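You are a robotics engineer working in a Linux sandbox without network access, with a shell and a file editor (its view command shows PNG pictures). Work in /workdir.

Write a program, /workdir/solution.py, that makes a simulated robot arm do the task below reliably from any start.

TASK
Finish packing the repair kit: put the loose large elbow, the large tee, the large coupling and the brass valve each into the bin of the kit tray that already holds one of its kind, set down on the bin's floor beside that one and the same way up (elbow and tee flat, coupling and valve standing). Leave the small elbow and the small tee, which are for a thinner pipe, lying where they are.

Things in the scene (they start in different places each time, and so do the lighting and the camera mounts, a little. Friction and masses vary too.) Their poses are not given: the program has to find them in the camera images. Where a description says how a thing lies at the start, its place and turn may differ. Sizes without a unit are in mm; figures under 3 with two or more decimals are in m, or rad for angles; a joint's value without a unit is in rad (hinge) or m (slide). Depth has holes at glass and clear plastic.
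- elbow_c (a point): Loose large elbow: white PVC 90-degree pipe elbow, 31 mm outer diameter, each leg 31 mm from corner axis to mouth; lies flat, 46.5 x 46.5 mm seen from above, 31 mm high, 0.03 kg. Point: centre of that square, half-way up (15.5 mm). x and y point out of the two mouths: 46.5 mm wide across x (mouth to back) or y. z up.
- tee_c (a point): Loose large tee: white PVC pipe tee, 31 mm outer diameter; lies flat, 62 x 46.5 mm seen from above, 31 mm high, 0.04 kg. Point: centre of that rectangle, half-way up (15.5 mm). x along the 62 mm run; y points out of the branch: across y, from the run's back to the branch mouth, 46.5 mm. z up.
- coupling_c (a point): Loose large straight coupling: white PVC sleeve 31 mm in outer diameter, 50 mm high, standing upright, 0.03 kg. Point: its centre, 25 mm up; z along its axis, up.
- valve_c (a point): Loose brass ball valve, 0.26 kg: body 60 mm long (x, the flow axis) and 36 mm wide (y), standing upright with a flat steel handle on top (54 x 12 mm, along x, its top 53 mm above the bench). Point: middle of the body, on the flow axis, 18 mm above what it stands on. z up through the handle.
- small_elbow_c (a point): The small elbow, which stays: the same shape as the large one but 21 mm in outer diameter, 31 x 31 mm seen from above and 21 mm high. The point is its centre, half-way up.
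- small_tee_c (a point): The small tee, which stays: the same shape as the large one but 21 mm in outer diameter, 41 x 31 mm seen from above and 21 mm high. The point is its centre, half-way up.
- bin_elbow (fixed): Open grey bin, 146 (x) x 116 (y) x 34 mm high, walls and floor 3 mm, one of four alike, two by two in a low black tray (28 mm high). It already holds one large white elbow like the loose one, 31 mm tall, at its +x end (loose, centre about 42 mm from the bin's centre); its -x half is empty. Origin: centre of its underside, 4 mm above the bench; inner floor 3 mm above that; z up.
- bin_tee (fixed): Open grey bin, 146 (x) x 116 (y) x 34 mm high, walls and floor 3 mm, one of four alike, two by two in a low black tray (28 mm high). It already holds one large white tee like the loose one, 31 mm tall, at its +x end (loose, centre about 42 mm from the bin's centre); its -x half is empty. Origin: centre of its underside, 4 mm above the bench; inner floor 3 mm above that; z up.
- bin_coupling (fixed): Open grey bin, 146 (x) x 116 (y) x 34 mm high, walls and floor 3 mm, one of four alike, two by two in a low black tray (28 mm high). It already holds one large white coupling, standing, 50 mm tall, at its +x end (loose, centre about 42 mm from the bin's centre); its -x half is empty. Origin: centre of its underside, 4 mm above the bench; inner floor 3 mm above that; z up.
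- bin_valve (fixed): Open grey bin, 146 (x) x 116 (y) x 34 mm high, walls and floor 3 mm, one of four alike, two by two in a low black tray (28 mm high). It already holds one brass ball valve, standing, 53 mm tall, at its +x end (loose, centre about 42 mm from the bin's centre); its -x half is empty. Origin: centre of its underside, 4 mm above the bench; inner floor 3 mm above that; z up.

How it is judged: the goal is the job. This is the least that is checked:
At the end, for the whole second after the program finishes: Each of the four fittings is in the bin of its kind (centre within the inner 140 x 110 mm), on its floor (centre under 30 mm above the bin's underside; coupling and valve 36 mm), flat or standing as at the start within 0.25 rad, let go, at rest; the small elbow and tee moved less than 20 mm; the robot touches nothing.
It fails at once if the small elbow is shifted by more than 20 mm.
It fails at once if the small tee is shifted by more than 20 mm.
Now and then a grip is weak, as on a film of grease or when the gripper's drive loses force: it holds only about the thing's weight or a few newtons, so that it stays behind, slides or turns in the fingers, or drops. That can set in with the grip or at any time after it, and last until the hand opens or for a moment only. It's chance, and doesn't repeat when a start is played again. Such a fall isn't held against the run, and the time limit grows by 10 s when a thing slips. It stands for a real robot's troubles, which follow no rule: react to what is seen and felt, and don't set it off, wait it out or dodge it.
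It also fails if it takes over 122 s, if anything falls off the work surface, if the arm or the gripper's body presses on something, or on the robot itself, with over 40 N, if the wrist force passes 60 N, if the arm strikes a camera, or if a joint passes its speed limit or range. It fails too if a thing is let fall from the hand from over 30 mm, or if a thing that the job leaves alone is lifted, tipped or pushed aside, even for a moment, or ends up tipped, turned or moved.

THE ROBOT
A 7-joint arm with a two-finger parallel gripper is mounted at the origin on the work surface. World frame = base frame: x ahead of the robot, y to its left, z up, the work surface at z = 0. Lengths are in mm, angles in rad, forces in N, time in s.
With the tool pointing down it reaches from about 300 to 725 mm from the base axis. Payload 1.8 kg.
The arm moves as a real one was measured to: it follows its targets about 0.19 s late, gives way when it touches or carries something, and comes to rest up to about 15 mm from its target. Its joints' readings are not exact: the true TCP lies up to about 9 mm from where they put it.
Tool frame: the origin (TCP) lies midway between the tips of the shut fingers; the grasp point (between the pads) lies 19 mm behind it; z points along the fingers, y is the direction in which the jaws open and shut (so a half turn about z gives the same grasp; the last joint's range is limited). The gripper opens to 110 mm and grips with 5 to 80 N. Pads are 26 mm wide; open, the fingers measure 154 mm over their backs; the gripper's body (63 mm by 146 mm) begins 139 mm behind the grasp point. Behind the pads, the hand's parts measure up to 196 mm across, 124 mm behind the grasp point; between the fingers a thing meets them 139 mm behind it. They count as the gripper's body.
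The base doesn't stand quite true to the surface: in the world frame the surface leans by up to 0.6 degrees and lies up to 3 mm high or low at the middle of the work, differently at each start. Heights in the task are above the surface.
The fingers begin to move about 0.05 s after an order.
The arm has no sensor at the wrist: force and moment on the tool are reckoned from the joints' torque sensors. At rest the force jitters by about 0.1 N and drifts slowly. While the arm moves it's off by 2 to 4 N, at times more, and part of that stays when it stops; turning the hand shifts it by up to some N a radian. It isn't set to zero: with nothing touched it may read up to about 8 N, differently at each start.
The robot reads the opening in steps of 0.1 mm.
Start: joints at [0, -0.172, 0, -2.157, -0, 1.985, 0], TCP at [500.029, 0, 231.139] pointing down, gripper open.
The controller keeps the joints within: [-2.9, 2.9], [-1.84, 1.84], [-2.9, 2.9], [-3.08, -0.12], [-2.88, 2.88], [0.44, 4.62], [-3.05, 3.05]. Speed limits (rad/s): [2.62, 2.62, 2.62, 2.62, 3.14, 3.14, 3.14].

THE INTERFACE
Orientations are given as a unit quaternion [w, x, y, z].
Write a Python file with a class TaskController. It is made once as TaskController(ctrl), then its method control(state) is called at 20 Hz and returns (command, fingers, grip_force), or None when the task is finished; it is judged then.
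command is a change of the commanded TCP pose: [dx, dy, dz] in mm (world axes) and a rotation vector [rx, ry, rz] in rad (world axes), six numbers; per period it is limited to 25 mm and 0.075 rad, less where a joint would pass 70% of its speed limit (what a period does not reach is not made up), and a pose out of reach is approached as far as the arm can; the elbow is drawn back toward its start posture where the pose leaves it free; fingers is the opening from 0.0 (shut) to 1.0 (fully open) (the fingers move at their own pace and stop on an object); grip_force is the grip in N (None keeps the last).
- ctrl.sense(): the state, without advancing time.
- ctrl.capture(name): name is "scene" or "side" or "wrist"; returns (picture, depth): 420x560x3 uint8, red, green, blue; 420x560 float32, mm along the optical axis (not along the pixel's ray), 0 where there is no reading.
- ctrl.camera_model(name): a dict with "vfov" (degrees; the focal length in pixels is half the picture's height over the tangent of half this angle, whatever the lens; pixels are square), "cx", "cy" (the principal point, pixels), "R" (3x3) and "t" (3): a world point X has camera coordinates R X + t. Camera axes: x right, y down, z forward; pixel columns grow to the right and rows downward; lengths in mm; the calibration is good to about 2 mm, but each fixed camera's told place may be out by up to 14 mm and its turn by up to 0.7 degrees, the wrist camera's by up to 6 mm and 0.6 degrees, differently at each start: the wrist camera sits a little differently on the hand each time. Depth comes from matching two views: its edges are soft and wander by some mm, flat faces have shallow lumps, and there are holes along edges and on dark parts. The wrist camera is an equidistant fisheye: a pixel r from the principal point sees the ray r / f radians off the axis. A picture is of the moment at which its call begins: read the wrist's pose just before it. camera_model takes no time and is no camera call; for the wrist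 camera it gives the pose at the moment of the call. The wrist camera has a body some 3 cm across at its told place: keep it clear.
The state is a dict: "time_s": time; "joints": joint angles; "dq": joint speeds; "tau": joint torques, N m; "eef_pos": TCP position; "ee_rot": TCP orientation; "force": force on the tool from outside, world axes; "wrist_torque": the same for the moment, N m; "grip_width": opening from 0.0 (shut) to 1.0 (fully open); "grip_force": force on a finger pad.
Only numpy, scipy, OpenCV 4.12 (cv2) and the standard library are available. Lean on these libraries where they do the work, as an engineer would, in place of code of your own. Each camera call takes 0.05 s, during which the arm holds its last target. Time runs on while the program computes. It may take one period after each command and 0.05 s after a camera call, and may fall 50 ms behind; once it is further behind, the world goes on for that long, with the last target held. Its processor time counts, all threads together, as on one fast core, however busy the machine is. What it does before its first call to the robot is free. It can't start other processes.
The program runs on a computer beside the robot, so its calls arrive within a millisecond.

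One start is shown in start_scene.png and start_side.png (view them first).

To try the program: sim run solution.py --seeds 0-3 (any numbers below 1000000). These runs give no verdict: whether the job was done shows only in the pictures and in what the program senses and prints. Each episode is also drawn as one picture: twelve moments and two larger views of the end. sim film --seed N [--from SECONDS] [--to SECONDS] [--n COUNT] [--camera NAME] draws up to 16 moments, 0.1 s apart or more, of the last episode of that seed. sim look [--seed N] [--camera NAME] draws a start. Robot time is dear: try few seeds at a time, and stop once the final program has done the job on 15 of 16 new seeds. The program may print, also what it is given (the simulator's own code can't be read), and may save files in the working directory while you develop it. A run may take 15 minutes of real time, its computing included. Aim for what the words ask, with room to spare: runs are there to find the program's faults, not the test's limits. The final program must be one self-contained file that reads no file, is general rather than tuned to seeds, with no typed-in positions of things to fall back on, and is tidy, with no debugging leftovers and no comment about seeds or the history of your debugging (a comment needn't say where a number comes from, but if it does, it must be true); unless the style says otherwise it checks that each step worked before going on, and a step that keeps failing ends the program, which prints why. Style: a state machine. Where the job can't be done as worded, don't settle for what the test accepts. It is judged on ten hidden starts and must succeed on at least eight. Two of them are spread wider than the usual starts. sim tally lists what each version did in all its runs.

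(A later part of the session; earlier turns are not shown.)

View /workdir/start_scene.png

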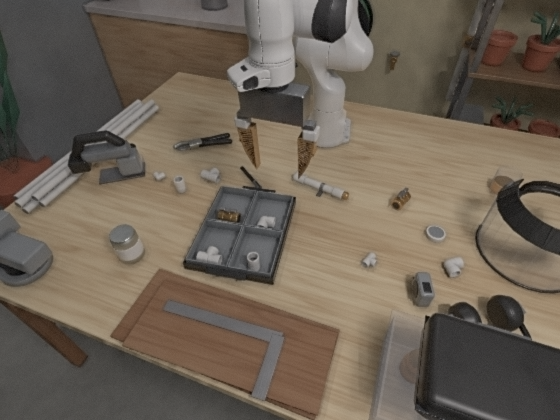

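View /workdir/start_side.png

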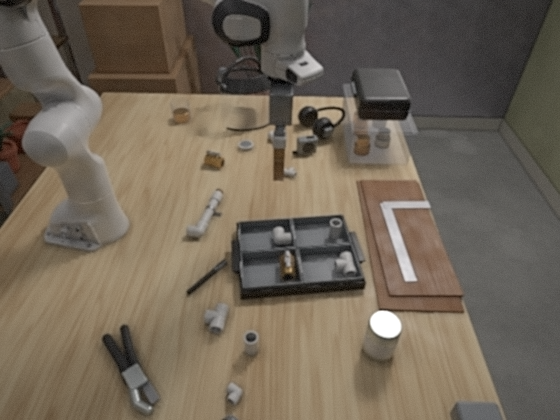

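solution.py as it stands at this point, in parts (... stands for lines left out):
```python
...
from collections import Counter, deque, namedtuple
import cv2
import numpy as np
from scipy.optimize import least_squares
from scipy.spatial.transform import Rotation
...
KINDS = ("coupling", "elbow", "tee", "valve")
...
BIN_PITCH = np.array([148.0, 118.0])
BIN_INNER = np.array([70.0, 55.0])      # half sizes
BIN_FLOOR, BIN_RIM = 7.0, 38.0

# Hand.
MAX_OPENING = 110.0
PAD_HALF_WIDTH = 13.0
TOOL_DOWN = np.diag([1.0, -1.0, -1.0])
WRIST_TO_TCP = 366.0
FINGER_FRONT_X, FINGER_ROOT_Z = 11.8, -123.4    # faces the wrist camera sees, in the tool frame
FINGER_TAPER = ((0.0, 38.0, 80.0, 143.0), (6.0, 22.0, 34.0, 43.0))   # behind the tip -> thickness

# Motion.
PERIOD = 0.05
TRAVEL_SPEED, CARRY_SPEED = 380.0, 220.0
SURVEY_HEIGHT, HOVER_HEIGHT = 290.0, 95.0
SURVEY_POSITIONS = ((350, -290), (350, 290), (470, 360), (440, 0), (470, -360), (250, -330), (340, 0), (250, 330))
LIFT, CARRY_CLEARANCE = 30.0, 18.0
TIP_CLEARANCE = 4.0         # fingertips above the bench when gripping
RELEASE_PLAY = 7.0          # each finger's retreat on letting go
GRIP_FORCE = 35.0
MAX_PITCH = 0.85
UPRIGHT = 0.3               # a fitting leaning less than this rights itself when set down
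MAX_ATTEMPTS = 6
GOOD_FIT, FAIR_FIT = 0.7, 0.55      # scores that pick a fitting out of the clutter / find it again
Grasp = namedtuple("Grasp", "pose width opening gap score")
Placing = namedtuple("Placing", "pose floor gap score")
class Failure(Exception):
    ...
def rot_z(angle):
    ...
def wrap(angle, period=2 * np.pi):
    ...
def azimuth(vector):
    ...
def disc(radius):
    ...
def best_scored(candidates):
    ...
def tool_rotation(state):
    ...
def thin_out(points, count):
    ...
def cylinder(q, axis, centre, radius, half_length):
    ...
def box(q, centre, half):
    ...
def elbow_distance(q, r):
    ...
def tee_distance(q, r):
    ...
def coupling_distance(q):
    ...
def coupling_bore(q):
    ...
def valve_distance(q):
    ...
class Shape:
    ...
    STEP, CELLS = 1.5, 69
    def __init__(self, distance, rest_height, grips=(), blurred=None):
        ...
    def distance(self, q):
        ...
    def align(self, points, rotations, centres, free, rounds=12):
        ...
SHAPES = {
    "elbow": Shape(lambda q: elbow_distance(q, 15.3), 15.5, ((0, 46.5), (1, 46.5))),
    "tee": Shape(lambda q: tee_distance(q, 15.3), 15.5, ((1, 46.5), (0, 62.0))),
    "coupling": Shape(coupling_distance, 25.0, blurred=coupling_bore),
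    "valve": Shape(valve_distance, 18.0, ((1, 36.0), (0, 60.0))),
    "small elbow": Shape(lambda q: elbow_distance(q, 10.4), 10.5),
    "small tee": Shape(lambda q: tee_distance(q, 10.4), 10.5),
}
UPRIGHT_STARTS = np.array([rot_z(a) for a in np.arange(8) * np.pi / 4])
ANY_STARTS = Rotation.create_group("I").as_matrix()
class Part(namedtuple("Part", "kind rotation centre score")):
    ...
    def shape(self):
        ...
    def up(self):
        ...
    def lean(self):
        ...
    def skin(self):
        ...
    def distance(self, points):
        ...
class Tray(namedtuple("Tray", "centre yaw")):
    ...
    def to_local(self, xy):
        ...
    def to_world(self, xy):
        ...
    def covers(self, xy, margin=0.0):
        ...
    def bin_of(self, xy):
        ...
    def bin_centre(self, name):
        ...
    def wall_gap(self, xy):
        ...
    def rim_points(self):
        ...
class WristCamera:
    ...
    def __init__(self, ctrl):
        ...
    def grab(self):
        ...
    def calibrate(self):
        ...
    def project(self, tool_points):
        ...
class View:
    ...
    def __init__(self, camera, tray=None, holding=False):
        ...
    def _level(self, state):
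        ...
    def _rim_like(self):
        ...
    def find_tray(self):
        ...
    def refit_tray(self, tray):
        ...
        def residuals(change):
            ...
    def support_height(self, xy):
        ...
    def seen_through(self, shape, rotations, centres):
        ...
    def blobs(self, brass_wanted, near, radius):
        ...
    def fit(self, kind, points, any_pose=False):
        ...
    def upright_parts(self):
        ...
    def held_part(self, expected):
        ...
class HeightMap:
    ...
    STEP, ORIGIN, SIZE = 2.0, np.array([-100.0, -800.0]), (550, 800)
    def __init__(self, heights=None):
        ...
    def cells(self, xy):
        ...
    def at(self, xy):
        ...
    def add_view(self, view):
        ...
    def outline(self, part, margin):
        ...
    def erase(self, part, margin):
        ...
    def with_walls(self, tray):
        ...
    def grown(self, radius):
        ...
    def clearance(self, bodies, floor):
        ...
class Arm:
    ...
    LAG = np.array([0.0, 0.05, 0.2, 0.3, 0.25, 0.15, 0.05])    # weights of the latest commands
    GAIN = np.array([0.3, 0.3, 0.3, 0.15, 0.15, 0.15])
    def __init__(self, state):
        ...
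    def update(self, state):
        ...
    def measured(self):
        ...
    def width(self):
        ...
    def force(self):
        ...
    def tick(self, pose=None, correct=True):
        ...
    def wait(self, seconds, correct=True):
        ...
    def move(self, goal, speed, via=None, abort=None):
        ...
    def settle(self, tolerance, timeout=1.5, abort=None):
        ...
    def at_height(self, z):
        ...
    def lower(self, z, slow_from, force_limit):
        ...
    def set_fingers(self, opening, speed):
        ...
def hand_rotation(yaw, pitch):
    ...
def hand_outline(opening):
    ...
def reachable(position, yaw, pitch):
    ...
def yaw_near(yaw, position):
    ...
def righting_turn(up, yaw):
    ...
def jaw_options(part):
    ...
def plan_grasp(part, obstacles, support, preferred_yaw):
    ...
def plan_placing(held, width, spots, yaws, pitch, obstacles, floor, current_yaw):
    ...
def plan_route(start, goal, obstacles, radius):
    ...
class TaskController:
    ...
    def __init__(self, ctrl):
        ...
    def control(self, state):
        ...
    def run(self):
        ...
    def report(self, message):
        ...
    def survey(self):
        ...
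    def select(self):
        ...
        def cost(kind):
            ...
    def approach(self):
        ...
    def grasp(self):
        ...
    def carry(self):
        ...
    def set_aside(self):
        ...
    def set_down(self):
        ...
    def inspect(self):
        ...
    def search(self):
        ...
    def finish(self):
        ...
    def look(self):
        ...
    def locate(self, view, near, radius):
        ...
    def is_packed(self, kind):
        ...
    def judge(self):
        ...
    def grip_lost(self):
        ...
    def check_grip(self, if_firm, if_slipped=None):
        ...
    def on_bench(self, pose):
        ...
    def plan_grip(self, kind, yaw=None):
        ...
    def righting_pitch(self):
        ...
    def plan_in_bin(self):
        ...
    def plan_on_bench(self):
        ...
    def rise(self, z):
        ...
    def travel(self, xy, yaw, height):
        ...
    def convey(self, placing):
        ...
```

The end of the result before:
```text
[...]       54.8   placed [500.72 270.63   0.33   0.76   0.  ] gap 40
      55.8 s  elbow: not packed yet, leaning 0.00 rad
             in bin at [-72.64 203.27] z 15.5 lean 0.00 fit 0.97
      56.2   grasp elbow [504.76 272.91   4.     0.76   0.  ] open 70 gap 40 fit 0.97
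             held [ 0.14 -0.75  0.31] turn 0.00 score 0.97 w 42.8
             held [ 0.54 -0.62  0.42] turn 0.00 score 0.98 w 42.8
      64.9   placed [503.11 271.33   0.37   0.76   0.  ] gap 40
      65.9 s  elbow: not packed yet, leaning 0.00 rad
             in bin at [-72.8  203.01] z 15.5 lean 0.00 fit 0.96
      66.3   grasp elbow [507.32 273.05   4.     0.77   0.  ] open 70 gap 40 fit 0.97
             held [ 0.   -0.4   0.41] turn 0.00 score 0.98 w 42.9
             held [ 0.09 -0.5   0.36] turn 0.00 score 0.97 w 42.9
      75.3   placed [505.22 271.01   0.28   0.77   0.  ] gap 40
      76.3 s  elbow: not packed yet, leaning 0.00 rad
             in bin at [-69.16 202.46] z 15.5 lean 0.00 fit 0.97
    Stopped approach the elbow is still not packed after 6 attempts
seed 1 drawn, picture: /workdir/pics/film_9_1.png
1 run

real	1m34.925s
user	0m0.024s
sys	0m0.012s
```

```bash
cd /workdir; sed -i 's/WRIST_TO_TCP = 366.0/WRIST_TO_TCP = 348.0/' solution.py; cat > lg.py <<'E'
import pickle,sys,numpy as np
np.set_printoptions(precision=1,suppress=True,linewidth=200,floatmode='fixed')
L=pickle.load(open(f'data/r{sys.argv[1]}.pkl','rb'))['log']; a,b=float(sys.argv[2]),float(sys.argv[3]); k=int(sys.argv[4]) if len(sys.argv)>4 else 1
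for l in [l for l in L if a<=l['st']['time_s']<=b][::k]:
    s=l['st']; print('%.2f %-8s'%(s['time_s'],l['state']),l['pose'][:3]-[0,0,l['bench']],'e',l['meas'][:3]-l['pose'][:3],np.degrees(l['meas'][3:]-np.append(l['pose'][3:],0)),'off',l['off'][:3],'F',s['force'],'w %.1f %.1f'%(s['grip_width']*110,s['grip_force']))
E
python3 lg.py 92147 13 25.4 2; python3 - <<'E'
import pickle,numpy as np,cv2
S=pickle.load(open('/workdir/data/r92147.pkl','rb'))['shots']
ims=[s['im'][...,::-1] for s in S[1:13]]
for s in S[1:13]: print(s['st']['time_s'],s['st']['eef_pos'].round())
cv2.imwrite('/workdir/v.png',np.vstack([np.hstack(ims[i:i+3]) for i in (0,3,6,9)]))
E
```

View /workdir/v.png

```text
13.00 approach [420.4 -35.4 188.1] e [ -5.3 -72.3  22.9] [-5.9  0.6 -0.4] off [-12.0   3.4  -3.0] F [ 1.2 -3.8 -0.1] w 109.9 0.0
13.10 approach [422.8  -1.3 177.7] e [-10.2 -74.9  22.5] [-5.9  0.6 -0.9] off [-9.8  3.7 -2.8] F [ 0.2 -2.1 -1.0] w 109.9 0.0
13.20 approach [426.8  32.2 167.4] e [-13.8 -75.4  22.2] [-5.9  0.4 -1.1] off [-7.5  4.1 -2.6] F [ 0.3 -1.2  0.1] w 109.9 0.0
13.30 approach [432.0  64.9 157.4] e [-17.0 -74.6  22.6] [-5.9  0.0 -1.2] off [-5.3  4.6 -2.7] F [ 0.9 -1.1 -1.0] w 109.9 0.0
13.40 approach [438.3  96.3 147.7] e [-20.3 -73.0  24.1] [-5.8 -0.3 -1.4] off [-2.8  5.3 -3.7] F [ 1.4 -2.8 -0.4] w 109.9 0.0
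13.50 approach [445.5 126.2 138.6] e [-22.9 -71.0  24.7] [-5.6 -0.7 -1.6] off [-0.3  6.2 -5.1] F [ 1.4 -0.5  0.9] w 109.9 0.0
13.60 approach [453.3 154.1 129.9] e [-25.7 -68.8  23.2] [-5.3 -0.8 -1.7] off [ 2.7  7.8 -6.0] F [ 1.6 -0.9 -0.3] w 109.9 0.0
13.70 approach [461.4 179.8 122.0] e [-27.4 -64.6  21.2] [-5.1 -0.9 -1.4] off [ 5.8  9.3 -6.7] F [ 1.2 -0.9 -2.2] w 109.9 0.0
13.80 approach [469.3 202.8 114.9] e [-27.2 -57.2  19.4] [-4.8 -0.9 -0.8] off [ 8.6  9.8 -7.5] F [ 2.8 -1.5 -1.3] w 109.9 0.0
13.90 approach [476.9 222.9 108.7] e [-25.1 -48.4  17.6] [-4.4 -0.9 -0.0] off [10.8  9.4 -8.2] F [ 0.6  0.5 -1.6] w 109.9 0.0
14.00 approach [483.6 239.6 103.5] e [-21.2 -40.2  15.0] [-3.9 -0.8  0.4] off [12.1  8.8 -8.8] F [ 2.2 -0.1 -0.7] w 109.9 0.0
14.10 approach [489.0 252.7  99.5] e [-16.2 -32.2  11.3] [-3.2 -0.5  0.7] off [12.4  8.2 -8.9] F [ 1.6 -0.1 -1.4] w 109.9 0.0
14.20 approach [493.0 261.8  96.6] e [-10.6 -23.5   6.5] [-2.4 -0.3  0.8] off [12.0  7.4 -8.2] F [ 3.0  1.0 -0.9] w 109.9 0.0
14.30 approach [495.1 266.5  95.2] e [ -5.0 -13.1   1.3] [-1.5 -0.2  0.9] off [11.2  6.2 -6.8] F [ 1.4 -0.3 -2.2] w 109.9 0.0
14.40 approach [495.3 267.1  95.0] e [ 0.1 -2.1 -3.5] [-0.6 -0.2  1.0] off [10.0  4.3 -4.8] F [ 1.1  0.7 -1.3] w 109.9 0.0
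14.50 approach [495.3 267.1  95.0] e [ 3.6  5.0 -6.3] [-0.1 -0.2  1.0] off [ 8.6  2.1 -2.6] F [ 1.5  1.3 -2.0] w 109.9 0.0
14.60 approach [495.3 267.1  95.0] e [ 5.4  7.0 -6.7] [ 0.1 -0.2  0.9] off [ 6.8 -0.1 -0.6] F [ 2.5  1.6 -1.8] w 109.9 0.0
14.70 approach [495.3 267.1  95.0] e [ 6.8  6.3 -6.2] [ 0.1 -0.2  0.7] off [ 4.7 -1.9  1.1] F [ 2.1  1.4 -1.1] w 109.9 0.0
14.80 approach [495.3 267.1  95.0] e [ 7.9  4.9 -5.7] [-0.0 -0.2  0.6] off [ 2.2 -3.1  2.8] F [ 1.7  1.1 -1.4] w 109.9 0.0
14.90 approach [495.3 267.1  95.0] e [ 9.0  4.0 -4.3] [-0.1 -0.3  0.4] off [-0.6 -4.2  4.0] F [ 1.3  2.2 -1.9] w 109.9 0.0
15.00 approach [495.3 267.1  95.0] e [ 9.8  3.9 -2.3] [-0.1 -0.4  0.2] off [-3.6 -5.3  4.4] F [ 1.9  0.3 -1.6] w 109.9 0.0
15.10 approach [495.3 267.1  95.0] e [ 9.2  3.6 -0.5] [-0.0 -0.4 -0.0] off [-6.3 -6.4  4.3] F [ 1.7 -0.6 -1.0] w 109.9 0.0
15.20 approach [495.3 267.1  95.0] e [7.1 2.8 0.5] [ 0.1 -0.4 -0.2] off [-8.2 -7.2  4.1] F [ 2.7  0.4 -1.7] w 109.9 0.0
15.30 approach [495.3 267.1  95.0] e [4.4 1.4 0.8] [ 0.2 -0.2 -0.3] off [-9.2 -7.4  3.8] F [ 2.2  1.2 -2.3] w 109.9 0.0
15.40 approach [495.3 267.1  95.0] e [ 2.0 -0.2  0.7] [ 0.2 -0.1 -0.4] off [-9.5 -7.2  3.6] F [ 2.8  1.2 -1.6] w 109.9 0.0
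15.55 grasp    [495.3 267.4  90.8] e [ 0.2 -2.4  4.9] [ 0.3  0.1 -0.5] off [-9.4 -6.4  3.5] F [ 2.8  0.8 -1.7] w 109.9 0.0
15.65 grasp    [495.1 268.3  80.0] e [-0.1 -3.9 15.4] [ 0.4  0.2 -0.5] off [-9.3 -5.4  3.1] F [ 2.6  0.5 -1.8] w 84.5 0.0
15.75 grasp    [494.9 269.3  66.4] e [-1.3 -5.9 27.5] [ 0.5  0.4 -0.5] off [-8.7 -4.2  2.0] F [ 2.0  1.7 -0.5] w 72.2 0.0
15.85 grasp    [494.7 270.3  53.8] e [-4.5 -8.4 35.8] [ 0.6  0.8 -0.4] off [-6.8 -2.1 -0.8] F [ 1.3  0.9 -0.0] w 70.7 0.0
15.95 grasp    [494.5 271.0  45.7] e [-6.2 -8.1 34.7] [ 0.6  0.7 -0.3] off [-4.6 -0.1 -4.7] F [ 1.5 -0.1  0.6] w 70.5 0.0
16.05 grasp    [494.5 271.1  44.5] e [-6.6 -5.6 22.2] [ 0.4  0.5 -0.1] off [-2.6  1.0 -7.5] F [1.4 0.8 0.6] w 70.5 0.0
16.15 grasp    [494.5 271.1  44.5] e [-6.7 -3.0  7.5] [0.2 0.5 0.2] off [-0.6  1.6 -8.0] F [ 2.2 -0.0 -2.0] w 70.5 0.0
16.25 grasp    [494.5 271.1  44.5] e [-6.6 -1.8 -3.9] [0.1 0.6 0.4] off [ 1.3  2.0 -5.7] F [ 1.4  1.2 -1.1] w 70.5 0.0
16.35 grasp    [494.5 271.1  44.5] e [-6.4 -2.0 -9.5] [0.0 0.7 0.4] off [ 3.2  2.6 -2.2] F [ 1.9  0.2 -1.7] w 70.5 0.0
16.45 grasp    [494.5 271.1  44.5] e [-4.6 -2.1 -9.3] [-0.0  0.6  0.3] off [4.5 3.3 0.5] F [ 1.7  0.3 -1.1] w 70.5 0.0
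16.55 grasp    [494.5 271.1  44.5] e [-0.4 -0.6 -6.3] [-0.1  0.2  0.1] off [4.1 3.3 2.0] F [ 1.1  0.7 -0.8] w 70.5 0.0
16.65 grasp    [494.5 271.1  44.5] e [ 3.5  1.2 -3.3] [-0.1 -0.1 -0.1] off [2.6 2.7 2.6] F [ 1.0  1.3 -0.7] w 70.5 0.0
16.75 grasp    [494.5 271.1  44.5] e [ 5.5  2.3 -1.7] [-0.0 -0.3 -0.3] off [0.7 1.9 2.9] F [ 0.6  0.4 -0.4] w 70.5 0.0
16.85 grasp    [494.5 271.1  44.5] e [ 5.7  2.5 -1.4] [ 0.0 -0.3 -0.3] off [-1.0  1.2  3.3] F [ 0.6  0.2 -1.0] w 70.5 0.0
16.95 grasp    [494.5 271.1  44.5] e [ 5.7  2.5 -1.3] [ 0.0 -0.3 -0.4] off [-2.6  0.4  3.7] F [ 0.3 -0.0 -1.2] w 70.5 0.0
17.05 grasp    [494.5 271.1  44.5] e [ 5.9  2.4 -1.2] [ 0.0 -0.3 -0.5] off [-4.4 -0.3  4.0] F [ 0.6  0.0 -0.8] w 70.5 0.0
17.15 grasp    [494.5 271.1  44.5] e [ 6.2  2.2 -0.8] [ 0.0 -0.3 -0.5] off [-6.3 -0.9  4.2] F [ 0.6  0.7 -0.8] w 70.5 0.0
17.25 grasp    [494.5 271.1  44.5] e [ 6.3  1.9 -0.3] [ 0.0 -0.3 -0.6] off [-8.2 -1.4  4.3] F [ 0.8  1.1 -0.8] w 70.5 0.0
17.35 grasp    [494.5 271.1  44.5] e [ 5.5  1.3 -0.1] [ 0.0 -0.3 -0.6] off [-9.7 -1.7  4.3] F [ 1.8  0.9 -1.6] w 70.5 0.0
17.45 grasp    [494.5 271.1  44.5] e [ 4.0  0.7 -0.1] [-0.0 -0.2 -0.6] off [-10.8  -1.9   4.3] F [ 2.1  1.3 -1.1] w 70.5 0.0
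17.55 grasp    [494.5 271.1  43.2] e [2.5 0.3 1.2] [-0.1 -0.2 -0.5] off [-11.3  -1.9   4.3] F [ 2.1  1.0 -1.1] w 70.5 0.0
17.65 grasp    [494.5 271.1  39.2] e [1.2 0.1 5.2] [-0.2 -0.2 -0.4] off [-11.5  -1.9   4.3] F [ 2.3  0.9 -1.2] w 70.5 0.0
17.75 grasp    [494.5 271.1  33.2] e [ 0.1 -0.2 10.7] [-0.3 -0.1 -0.4] off [-11.4  -1.8   4.1] F [ 2.9  2.1 -1.0] w 70.5 0.0
17.85 grasp    [494.5 271.1  26.2] e [-1.7 -1.1 16.3] [-0.4  0.1 -0.3] off [-10.8  -1.4   3.1] F [3.4 2.4 0.0] w 70.5 0.0
17.95 grasp    [494.5 271.1  19.2] e [-4.5 -2.9 20.8] [-0.4  0.4 -0.1] off [-9.1 -0.4  1.0] F [ 2.0  1.4 -0.3] w 70.5 0.0
18.05 grasp    [494.5 271.1  12.9] e [-7.3 -4.7 23.0] [-0.4  0.8  0.0] off [-6.6  1.3 -1.8] F [ 2.0  0.9 -0.5] w 70.5 0.0
18.15 grasp    [494.5 271.1   8.9] e [-7.6 -4.7 20.6] [-0.4  0.8  0.1] off [-4.3  2.7 -4.5] F [ 2.6 -0.4  0.9] w 70.5 0.0
18.25 grasp    [494.5 271.1   6.2] e [-6.5 -3.6 14.7] [-0.4  0.6  0.1] off [-2.5  3.6 -6.2] F [3.0 0.3 0.1] w 70.5 0.0
18.35 grasp    [494.5 271.1   4.0] e [-5.6 -2.7  7.8] [-0.4  0.5  0.1] off [-1.0  4.3 -6.2] F [1.8 0.8 0.4] w 70.5 0.0
18.45 grasp    [494.5 271.1   4.0] e [-5.3 -2.4  0.2] [-0.4  0.5  0.2] off [-0.2  4.6 -5.7] F [ 0.6  0.2 -0.7] w 70.5 0.0
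18.55 grasp    [494.5 271.1   4.0] e [-4.7 -2.4 -4.2] [-0.4  0.5  0.2] off [-0.2  4.6 -5.7] F [ 0.7 -1.2  5.6] w 68.7 4.0
18.65 grasp    [494.5 271.1   4.0] e [-2.1 -3.2 -3.2] [-0.5  0.4  0.1] off [-0.2  4.6 -5.7] F [ 2.5  0.4 -0.7] w 63.8 0.0
18.75 grasp    [494.5 271.1   4.0] e [-1.6 -2.8 -2.8] [-0.4  0.3  0.1] off [-0.2  4.6 -5.7] F [ 2.7 -0.2 -1.2] w 58.3 0.0
18.85 grasp    [494.5 271.1   4.0] e [-2.1 -1.9 -2.8] [-0.3  0.3  0.1] off [-0.2  4.6 -5.7] F [ 2.8 -0.4 -1.1] w 52.9 0.0
18.95 grasp    [494.5 271.1   4.0] e [-2.5 -1.2 -2.8] [-0.3  0.3  0.1] off [-0.2  4.6 -5.7] F [ 2.8 -1.1 -1.2] w 47.4 0.0
19.05 grasp    [494.5 271.1   4.0] e [-2.6 -1.0 -2.9] [-0.3  0.3  0.1] off [-0.2  4.6 -5.7] F [ 2.8 -1.2 -0.6] w 43.8 35.0
19.15 grasp    [494.5 271.1   4.0] e [-2.6 -1.0 -2.9] [-0.3  0.3  0.1] off [-0.2  4.6 -5.7] F [ 2.5 -1.5 -0.3] w 43.8 35.0
19.25 grasp    [494.5 271.1   4.0] e [-2.6 -1.0 -2.9] [-0.3  0.3  0.1] off [-0.2  4.6 -5.7] F [ 2.4 -1.6  0.2] w 43.8 35.0
19.35 grasp    [494.5 271.1   7.1] e [-2.6 -1.0 -6.0] [-0.3  0.3  0.1] off [ 1.1  5.1 -4.2] F [ 2.6 -1.4 -0.1] w 43.8 35.0
19.45 grasp    [494.5 271.1  14.6] e [ -2.4  -0.9 -13.3] [-0.3  0.3  0.1] off [ 1.8  5.3 -3.3] F [ 2.5 -1.9 -1.4] w 43.8 35.0
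19.55 grasp    [494.5 271.1  23.4] e [ -1.0  -0.3 -21.2] [-0.2  0.1  0.1] off [ 1.9  5.4 -1.9] F [ 2.1 -1.3 -1.9] w 43.8 35.0
19.65 grasp    [494.5 271.1  30.9] e [  2.5   1.5 -25.9] [-0.2 -0.2 -0.1] off [0.8 4.8 1.1] F [ 0.8  0.2 -1.8] w 43.8 35.0
19.75 grasp    [494.5 271.1  34.0] e [  6.8   3.7 -23.4] [-0.2 -0.7 -0.3] off [-1.7  3.4  4.7] F [ 1.1 -0.7 -3.4] w 43.8 35.0
19.85 grasp    [494.5 271.1  34.0] e [  8.4   4.3 -15.1] [-0.1 -0.9 -0.4] off [-4.5  2.0  7.6] F [ 2.6 -0.6 -3.3] w 43.8 35.0
19.95 grasp    [494.5 271.1  34.0] e [ 7.9  3.9 -6.1] [-0.1 -0.8 -0.4] off [-6.7  0.9  8.6] F [ 2.4  0.5 -1.6] w 43.8 35.0
20.05 grasp    [494.5 271.1  34.0] e [6.8 3.4 1.2] [-0.1 -0.7 -0.4] off [-8.5  0.0  7.4] F [ 1.3 -0.1 -2.4] w 43.8 35.0
20.15 grasp    [494.5 271.1  34.0] e [5.7 3.1 5.3] [-0.0 -0.7 -0.4] off [-10.1  -0.9   5.3] F [ 2.2  1.0 -2.2] w 43.8 35.0
20.25 grasp    [494.5 271.1  34.0] e [4.6 2.7 5.9] [-0.0 -0.6 -0.3] off [-11.4  -1.7   3.5] F [ 2.2  0.6 -2.0] w 43.8 35.0
20.35 grasp    [494.5 271.1  34.0] e [2.3 1.5 4.0] [-0.0 -0.3 -0.2] off [-11.8  -2.0   2.6] F [ 2.3  1.5 -2.4] w 43.8 35.0
20.45 grasp    [494.5 271.1  34.0] e [-0.4 -0.2  1.8] [-0.0 -0.0 -0.1] off [-11.4  -1.7   2.4] F [ 3.3  0.7 -2.1] w 43.8 35.0
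20.68 carry    [494.1 270.6  30.3] e [-2.2 -1.2  3.7] [-0.0  0.2  0.0] off [-10.3  -1.0   2.2] F [ 3.6 -0.4 -0.2] w 43.8 35.0
20.77 carry    [493.5 269.7  23.4] e [-1.5 -0.3 10.5] [-0.0  0.2  0.0] off [-9.4 -0.5  1.8] F [ 3.3 -0.4  0.1] w 43.8 35.0
20.88 carry    [493.1 269.3  19.8] e [-1.8 -0.4 13.6] [-0.0  0.3  0.1] off [-8.6 -0.0  0.8] F [ 3.3 -0.5 -1.0] w 43.8 35.0
20.98 carry    [493.1 269.3  19.8] e [-4.0 -1.9 10.9] [0.0 0.6 0.2] off [-7.1  0.8 -1.2] F [3.7 0.6 0.2] w 43.8 35.0
21.07 carry    [493.1 269.3  19.8] e [-6.4 -3.5  6.9] [0.0 0.9 0.4] off [-4.9  2.0 -3.0] F [ 2.7 -0.9 -0.4] w 43.8 35.0
21.18 carry    [493.1 269.3  19.8] e [-6.6 -3.7  3.3] [0.0 1.0 0.4] off [-2.9  3.2 -3.6] F [ 4.1 -0.4 -1.5] w 43.8 35.0
21.27 carry    [493.1 269.3  19.8] e [-5.6 -3.2  0.4] [0.0 0.9 0.4] off [-1.4  4.0 -3.4] F [ 2.3  1.2 -1.4] w 43.8 35.0
21.38 carry    [493.1 269.3  19.8] e [-4.5 -2.5 -1.4] [0.0 0.7 0.3] off [-0.2  4.7 -2.8] F [ 1.8  0.4 -0.7] w 43.8 35.0
21.48 carry    [493.1 269.3  19.8] e [-3.5 -1.9 -1.9] [0.0 0.6 0.3] off [ 0.8  5.2 -2.2] F [ 1.3  0.7 -0.1] w 43.8 35.0
21.57 carry    [493.1 269.3  19.8] e [-2.7 -1.4 -1.8] [0.0 0.4 0.2] off [ 1.5  5.6 -1.7] F [ 2.1  0.8 -0.3] w 43.8 35.0
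21.68 set_down [493.1 269.3  19.8] e [-2.0 -1.0 -1.5] [0.0 0.3 0.2] off [ 2.0  5.8 -1.3] F [ 1.5  0.2 -0.4] w 43.8 35.0
21.82 set_down [493.1 269.3  19.8] e [-1.3 -0.6 -1.2] [0.0 0.2 0.1] off [ 2.5  6.0 -0.8] F [ 1.9  0.8 -0.4] w 43.8 35.0
21.93 set_down [493.1 269.3  16.8] e [-0.9 -0.4  2.1] [0.0 0.2 0.1] off [ 2.7  6.1 -0.6] F [ 1.1  0.4 -0.8] w 43.8 35.0
22.02 set_down [493.1 269.3  11.8] e [-0.4 -0.2  7.3] [-0.0  0.1  0.1] off [ 2.8  6.2 -0.5] F [ 1.3  0.2 -1.4] w 43.8 35.0
22.12 set_down [493.1 269.3   7.7] e [ 0.1  0.1 11.1] [-0.0  0.0  0.0] off [ 2.7  6.1 -1.2] F [ 1.3  0.1 -1.0] w 43.8 35.0
22.23 set_down [493.1 269.3   5.0] e [ 0.8  0.5 11.8] [ 0.0 -0.1 -0.0] off [ 2.4  5.9 -2.7] F [ 1.9 -0.1 -0.3] w 43.8 35.0
22.32 set_down [493.1 269.3   2.5] e [ 1.2  0.8 10.4] [ 0.0 -0.1 -0.0] off [ 1.9  5.6 -4.0] F [ 2.2  0.7 -0.3] w 43.8 35.0
22.43 set_down [493.1 269.3   0.0] e [1.2 0.9 7.9] [ 0.0 -0.1  0.0] off [ 1.6  5.3 -4.5] F [ 1.7  0.8 -0.8] w 43.8 35.0
22.52 set_down [493.1 269.3  -2.5] e [0.9 0.8 5.5] [ 0.0 -0.0  0.1] off [ 1.4  5.1 -4.2] F [1.8 0.5 0.7] w 43.8 35.0
22.62 set_down [493.1 269.3  -5.0] e [1.4 1.1 6.0] [ 0.0 -0.1  0.0] off [ 1.0  4.8 -4.2] F [1.6 1.7 1.1] w 43.8 35.0
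22.73 set_down [493.1 269.3   1.0] e [1.6 1.2 0.0] [ 0.0 -0.1  0.0] off [ 1.8  5.5 -4.4] F [0.5 1.2 4.3] w 43.8 35.0
22.82 set_down [493.1 269.3   1.0] e [ 1.6  1.2 -0.0] [ 0.0 -0.1  0.0] off [ 1.8  5.5 -4.4] F [0.6 1.0 4.5] w 43.8 35.0
22.93 set_down [493.1 269.3   1.0] e [1.6 1.3 0.0] [ 0.0 -0.1  0.0] off [ 1.8  5.5 -4.4] F [1.7 1.4 1.9] w 45.8 2.5
23.02 set_down [493.1 269.3   1.0] e [ 1.5  1.1 -0.3] [ 0.0 -0.1  0.0] off [ 1.8  5.5 -4.4] F [1.1 2.0 0.5] w 50.7 0.0
23.12 set_down [493.1 269.3   1.0] e [ 1.3  1.0 -0.7] [ 0.0 -0.1  0.0] off [ 1.8  5.5 -4.4] F [0.7 2.2 1.6] w 56.3 0.6
23.23 set_down [493.1 269.3   1.9] e [ 1.1  1.5 -1.6] [ 0.0 -0.1  0.1] off [ 1.4  5.0 -4.2] F [1.2 1.6 1.5] w 57.6 0.7
23.32 set_down [493.1 269.3   4.5] e [ 1.0  1.5 -4.2] [ 0.0 -0.1  0.1] off [ 1.1  4.5 -3.9] F [0.9 1.7 1.5] w 57.8 0.6
23.43 set_down [493.1 269.3   8.7] e [ 1.0  1.5 -8.4] [ 0.0 -0.1  0.1] off [ 0.8  4.1 -3.4] F [1.0 1.9 1.6] w 57.8 0.7
23.52 set_down [493.1 269.3  15.1] e [  1.1   1.5 -14.8] [ 0.0 -0.1  0.1] off [ 0.5  3.6 -2.1] F [1.0 2.0 1.5] w 57.8 0.6
23.62 set_down [493.1 269.3  25.2] e [  1.6   1.5 -24.0] [-0.0 -0.1  0.0] off [-0.0  3.2  0.4] F [ 1.8  1.5 -0.5] w 57.8 0.0
23.73 set_down [493.1 269.3  40.9] e [  3.7   1.8 -36.4] [-0.0 -0.4 -0.1] off [-1.3  2.6  3.6] F [ 1.2  0.7 -2.4] w 57.8 0.0
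23.82 set_down [493.1 269.3  60.9] e [  6.4   2.5 -48.4] [-0.0 -0.8 -0.4] off [-3.6  1.8  7.1] F [ 3.8 -0.6 -2.6] w 57.8 0.0
23.93 set_down [493.1 269.3  80.9] e [  6.7   2.1 -54.2] [-0.1 -0.7 -0.4] off [-5.7  1.2 10.6] F [ 2.7  0.9 -3.8] w 57.8 0.0
24.02 set_down [493.1 269.3  93.1] e [  6.0   1.6 -45.2] [-0.0 -0.5 -0.4] off [-7.3  0.8 13.1] F [ 1.9  1.0 -3.2] w 57.8 0.0
24.12 set_down [493.1 269.3  95.0] e [  5.3   1.2 -21.7] [-0.0 -0.4 -0.4] off [-8.8  0.5 13.2] F [ 2.5  0.6 -1.0] w 57.8 0.0
24.23 set_down [493.1 269.3  95.0] e [4.5 1.3 1.1] [-0.0 -0.6 -0.5] off [-10.1   0.1  10.2] F [ 2.1  0.9 -0.2] w 57.8 0.0
24.32 inspect  [495.3 271.5  95.0] e [ 1.0 -0.9 14.2] [-0.0 -0.9 -0.6] off [-10.9  -0.3   4.7] F [1.7 0.6 0.1] w 57.8 0.0
24.43 inspect  [496.1 272.3  95.0] e [-0.6 -1.4 16.8] [-0.0 -1.0 -0.6] off [-11.4  -0.7  -0.6] F [ 2.2  1.5 -1.1] w 83.7 0.0
24.52 inspect  [496.1 272.3  95.0] e [-2.8 -2.1 12.8] [-0.0 -0.6 -0.4] off [-10.6  -0.4  -3.9] F [ 3.0  1.0 -0.7] w 106.5 0.0
24.62 inspect  [496.1 272.3  95.0] e [-5.5 -3.0  6.5] [-0.0  0.0 -0.1] off [-8.6  0.8 -5.0] F [ 3.4  1.0 -0.3] w 109.5 0.0
24.73 inspect  [496.1 272.3  95.0] e [-7.7 -4.2  0.5] [-0.0  0.6  0.2] off [-6.0  2.2 -4.5] F [2.2 1.1 0.0] w 109.9 0.0
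24.82 inspect  [496.1 272.3  95.0] e [-9.1 -5.1 -3.6] [-0.0  0.9  0.4] off [-3.2  3.7 -2.9] F [ 2.1  1.0 -0.9] w 109.9 0.0
24.93 inspect  [496.1 272.3  95.0] e [-8.8 -5.0 -4.8] [-0.0  1.0  0.4] off [-0.5  5.3 -1.4] F [ 2.4  0.2 -0.8] w 109.9 0.0
25.02 inspect  [496.1 272.3  95.0] e [-6.5 -3.8 -3.4] [-0.0  0.8  0.3] off [ 1.1  6.3 -0.5] F [ 2.4  0.0 -0.9] w 109.9 0.0
25.12 inspect  [496.1 272.3  95.0] e [-3.5 -2.1 -1.0] [-0.0  0.5  0.2] off [ 1.8  6.7 -0.5] F [ 2.5  0.9 -0.8] w 109.9 0.0
25.23 inspect  [496.1 272.3  95.0] e [-1.0 -0.6  1.0] [-0.0  0.2  0.1] off [ 1.8  6.7 -1.1] F [ 1.7  1.4 -0.4] w 109.9 0.0
25.38 approach [496.7 271.1  95.0] e [-0.4  1.4  1.8] [0.6 0.1 0.1] off [ 1.7  6.6 -1.7] F [ 1.8  1.3 -1.1] w 109.9 0.0
0.05 [501.  -0. 232.]
2.0083 [ 346. -291.  291.]
4.9417 [355. 294. 291.]
7.075 [469. 356. 291.]
8.9667 [436.   1. 288.]
11.4417 [ 475. -363.  291.]
15.45 [496. 266.  99.]
20.5 [493. 270.  38.]
21.675 [491. 268.  22.]
25.275 [496. 272. 100.]
25.675 [496. 271.  98.]
30.725 [495. 271.  38.]
```

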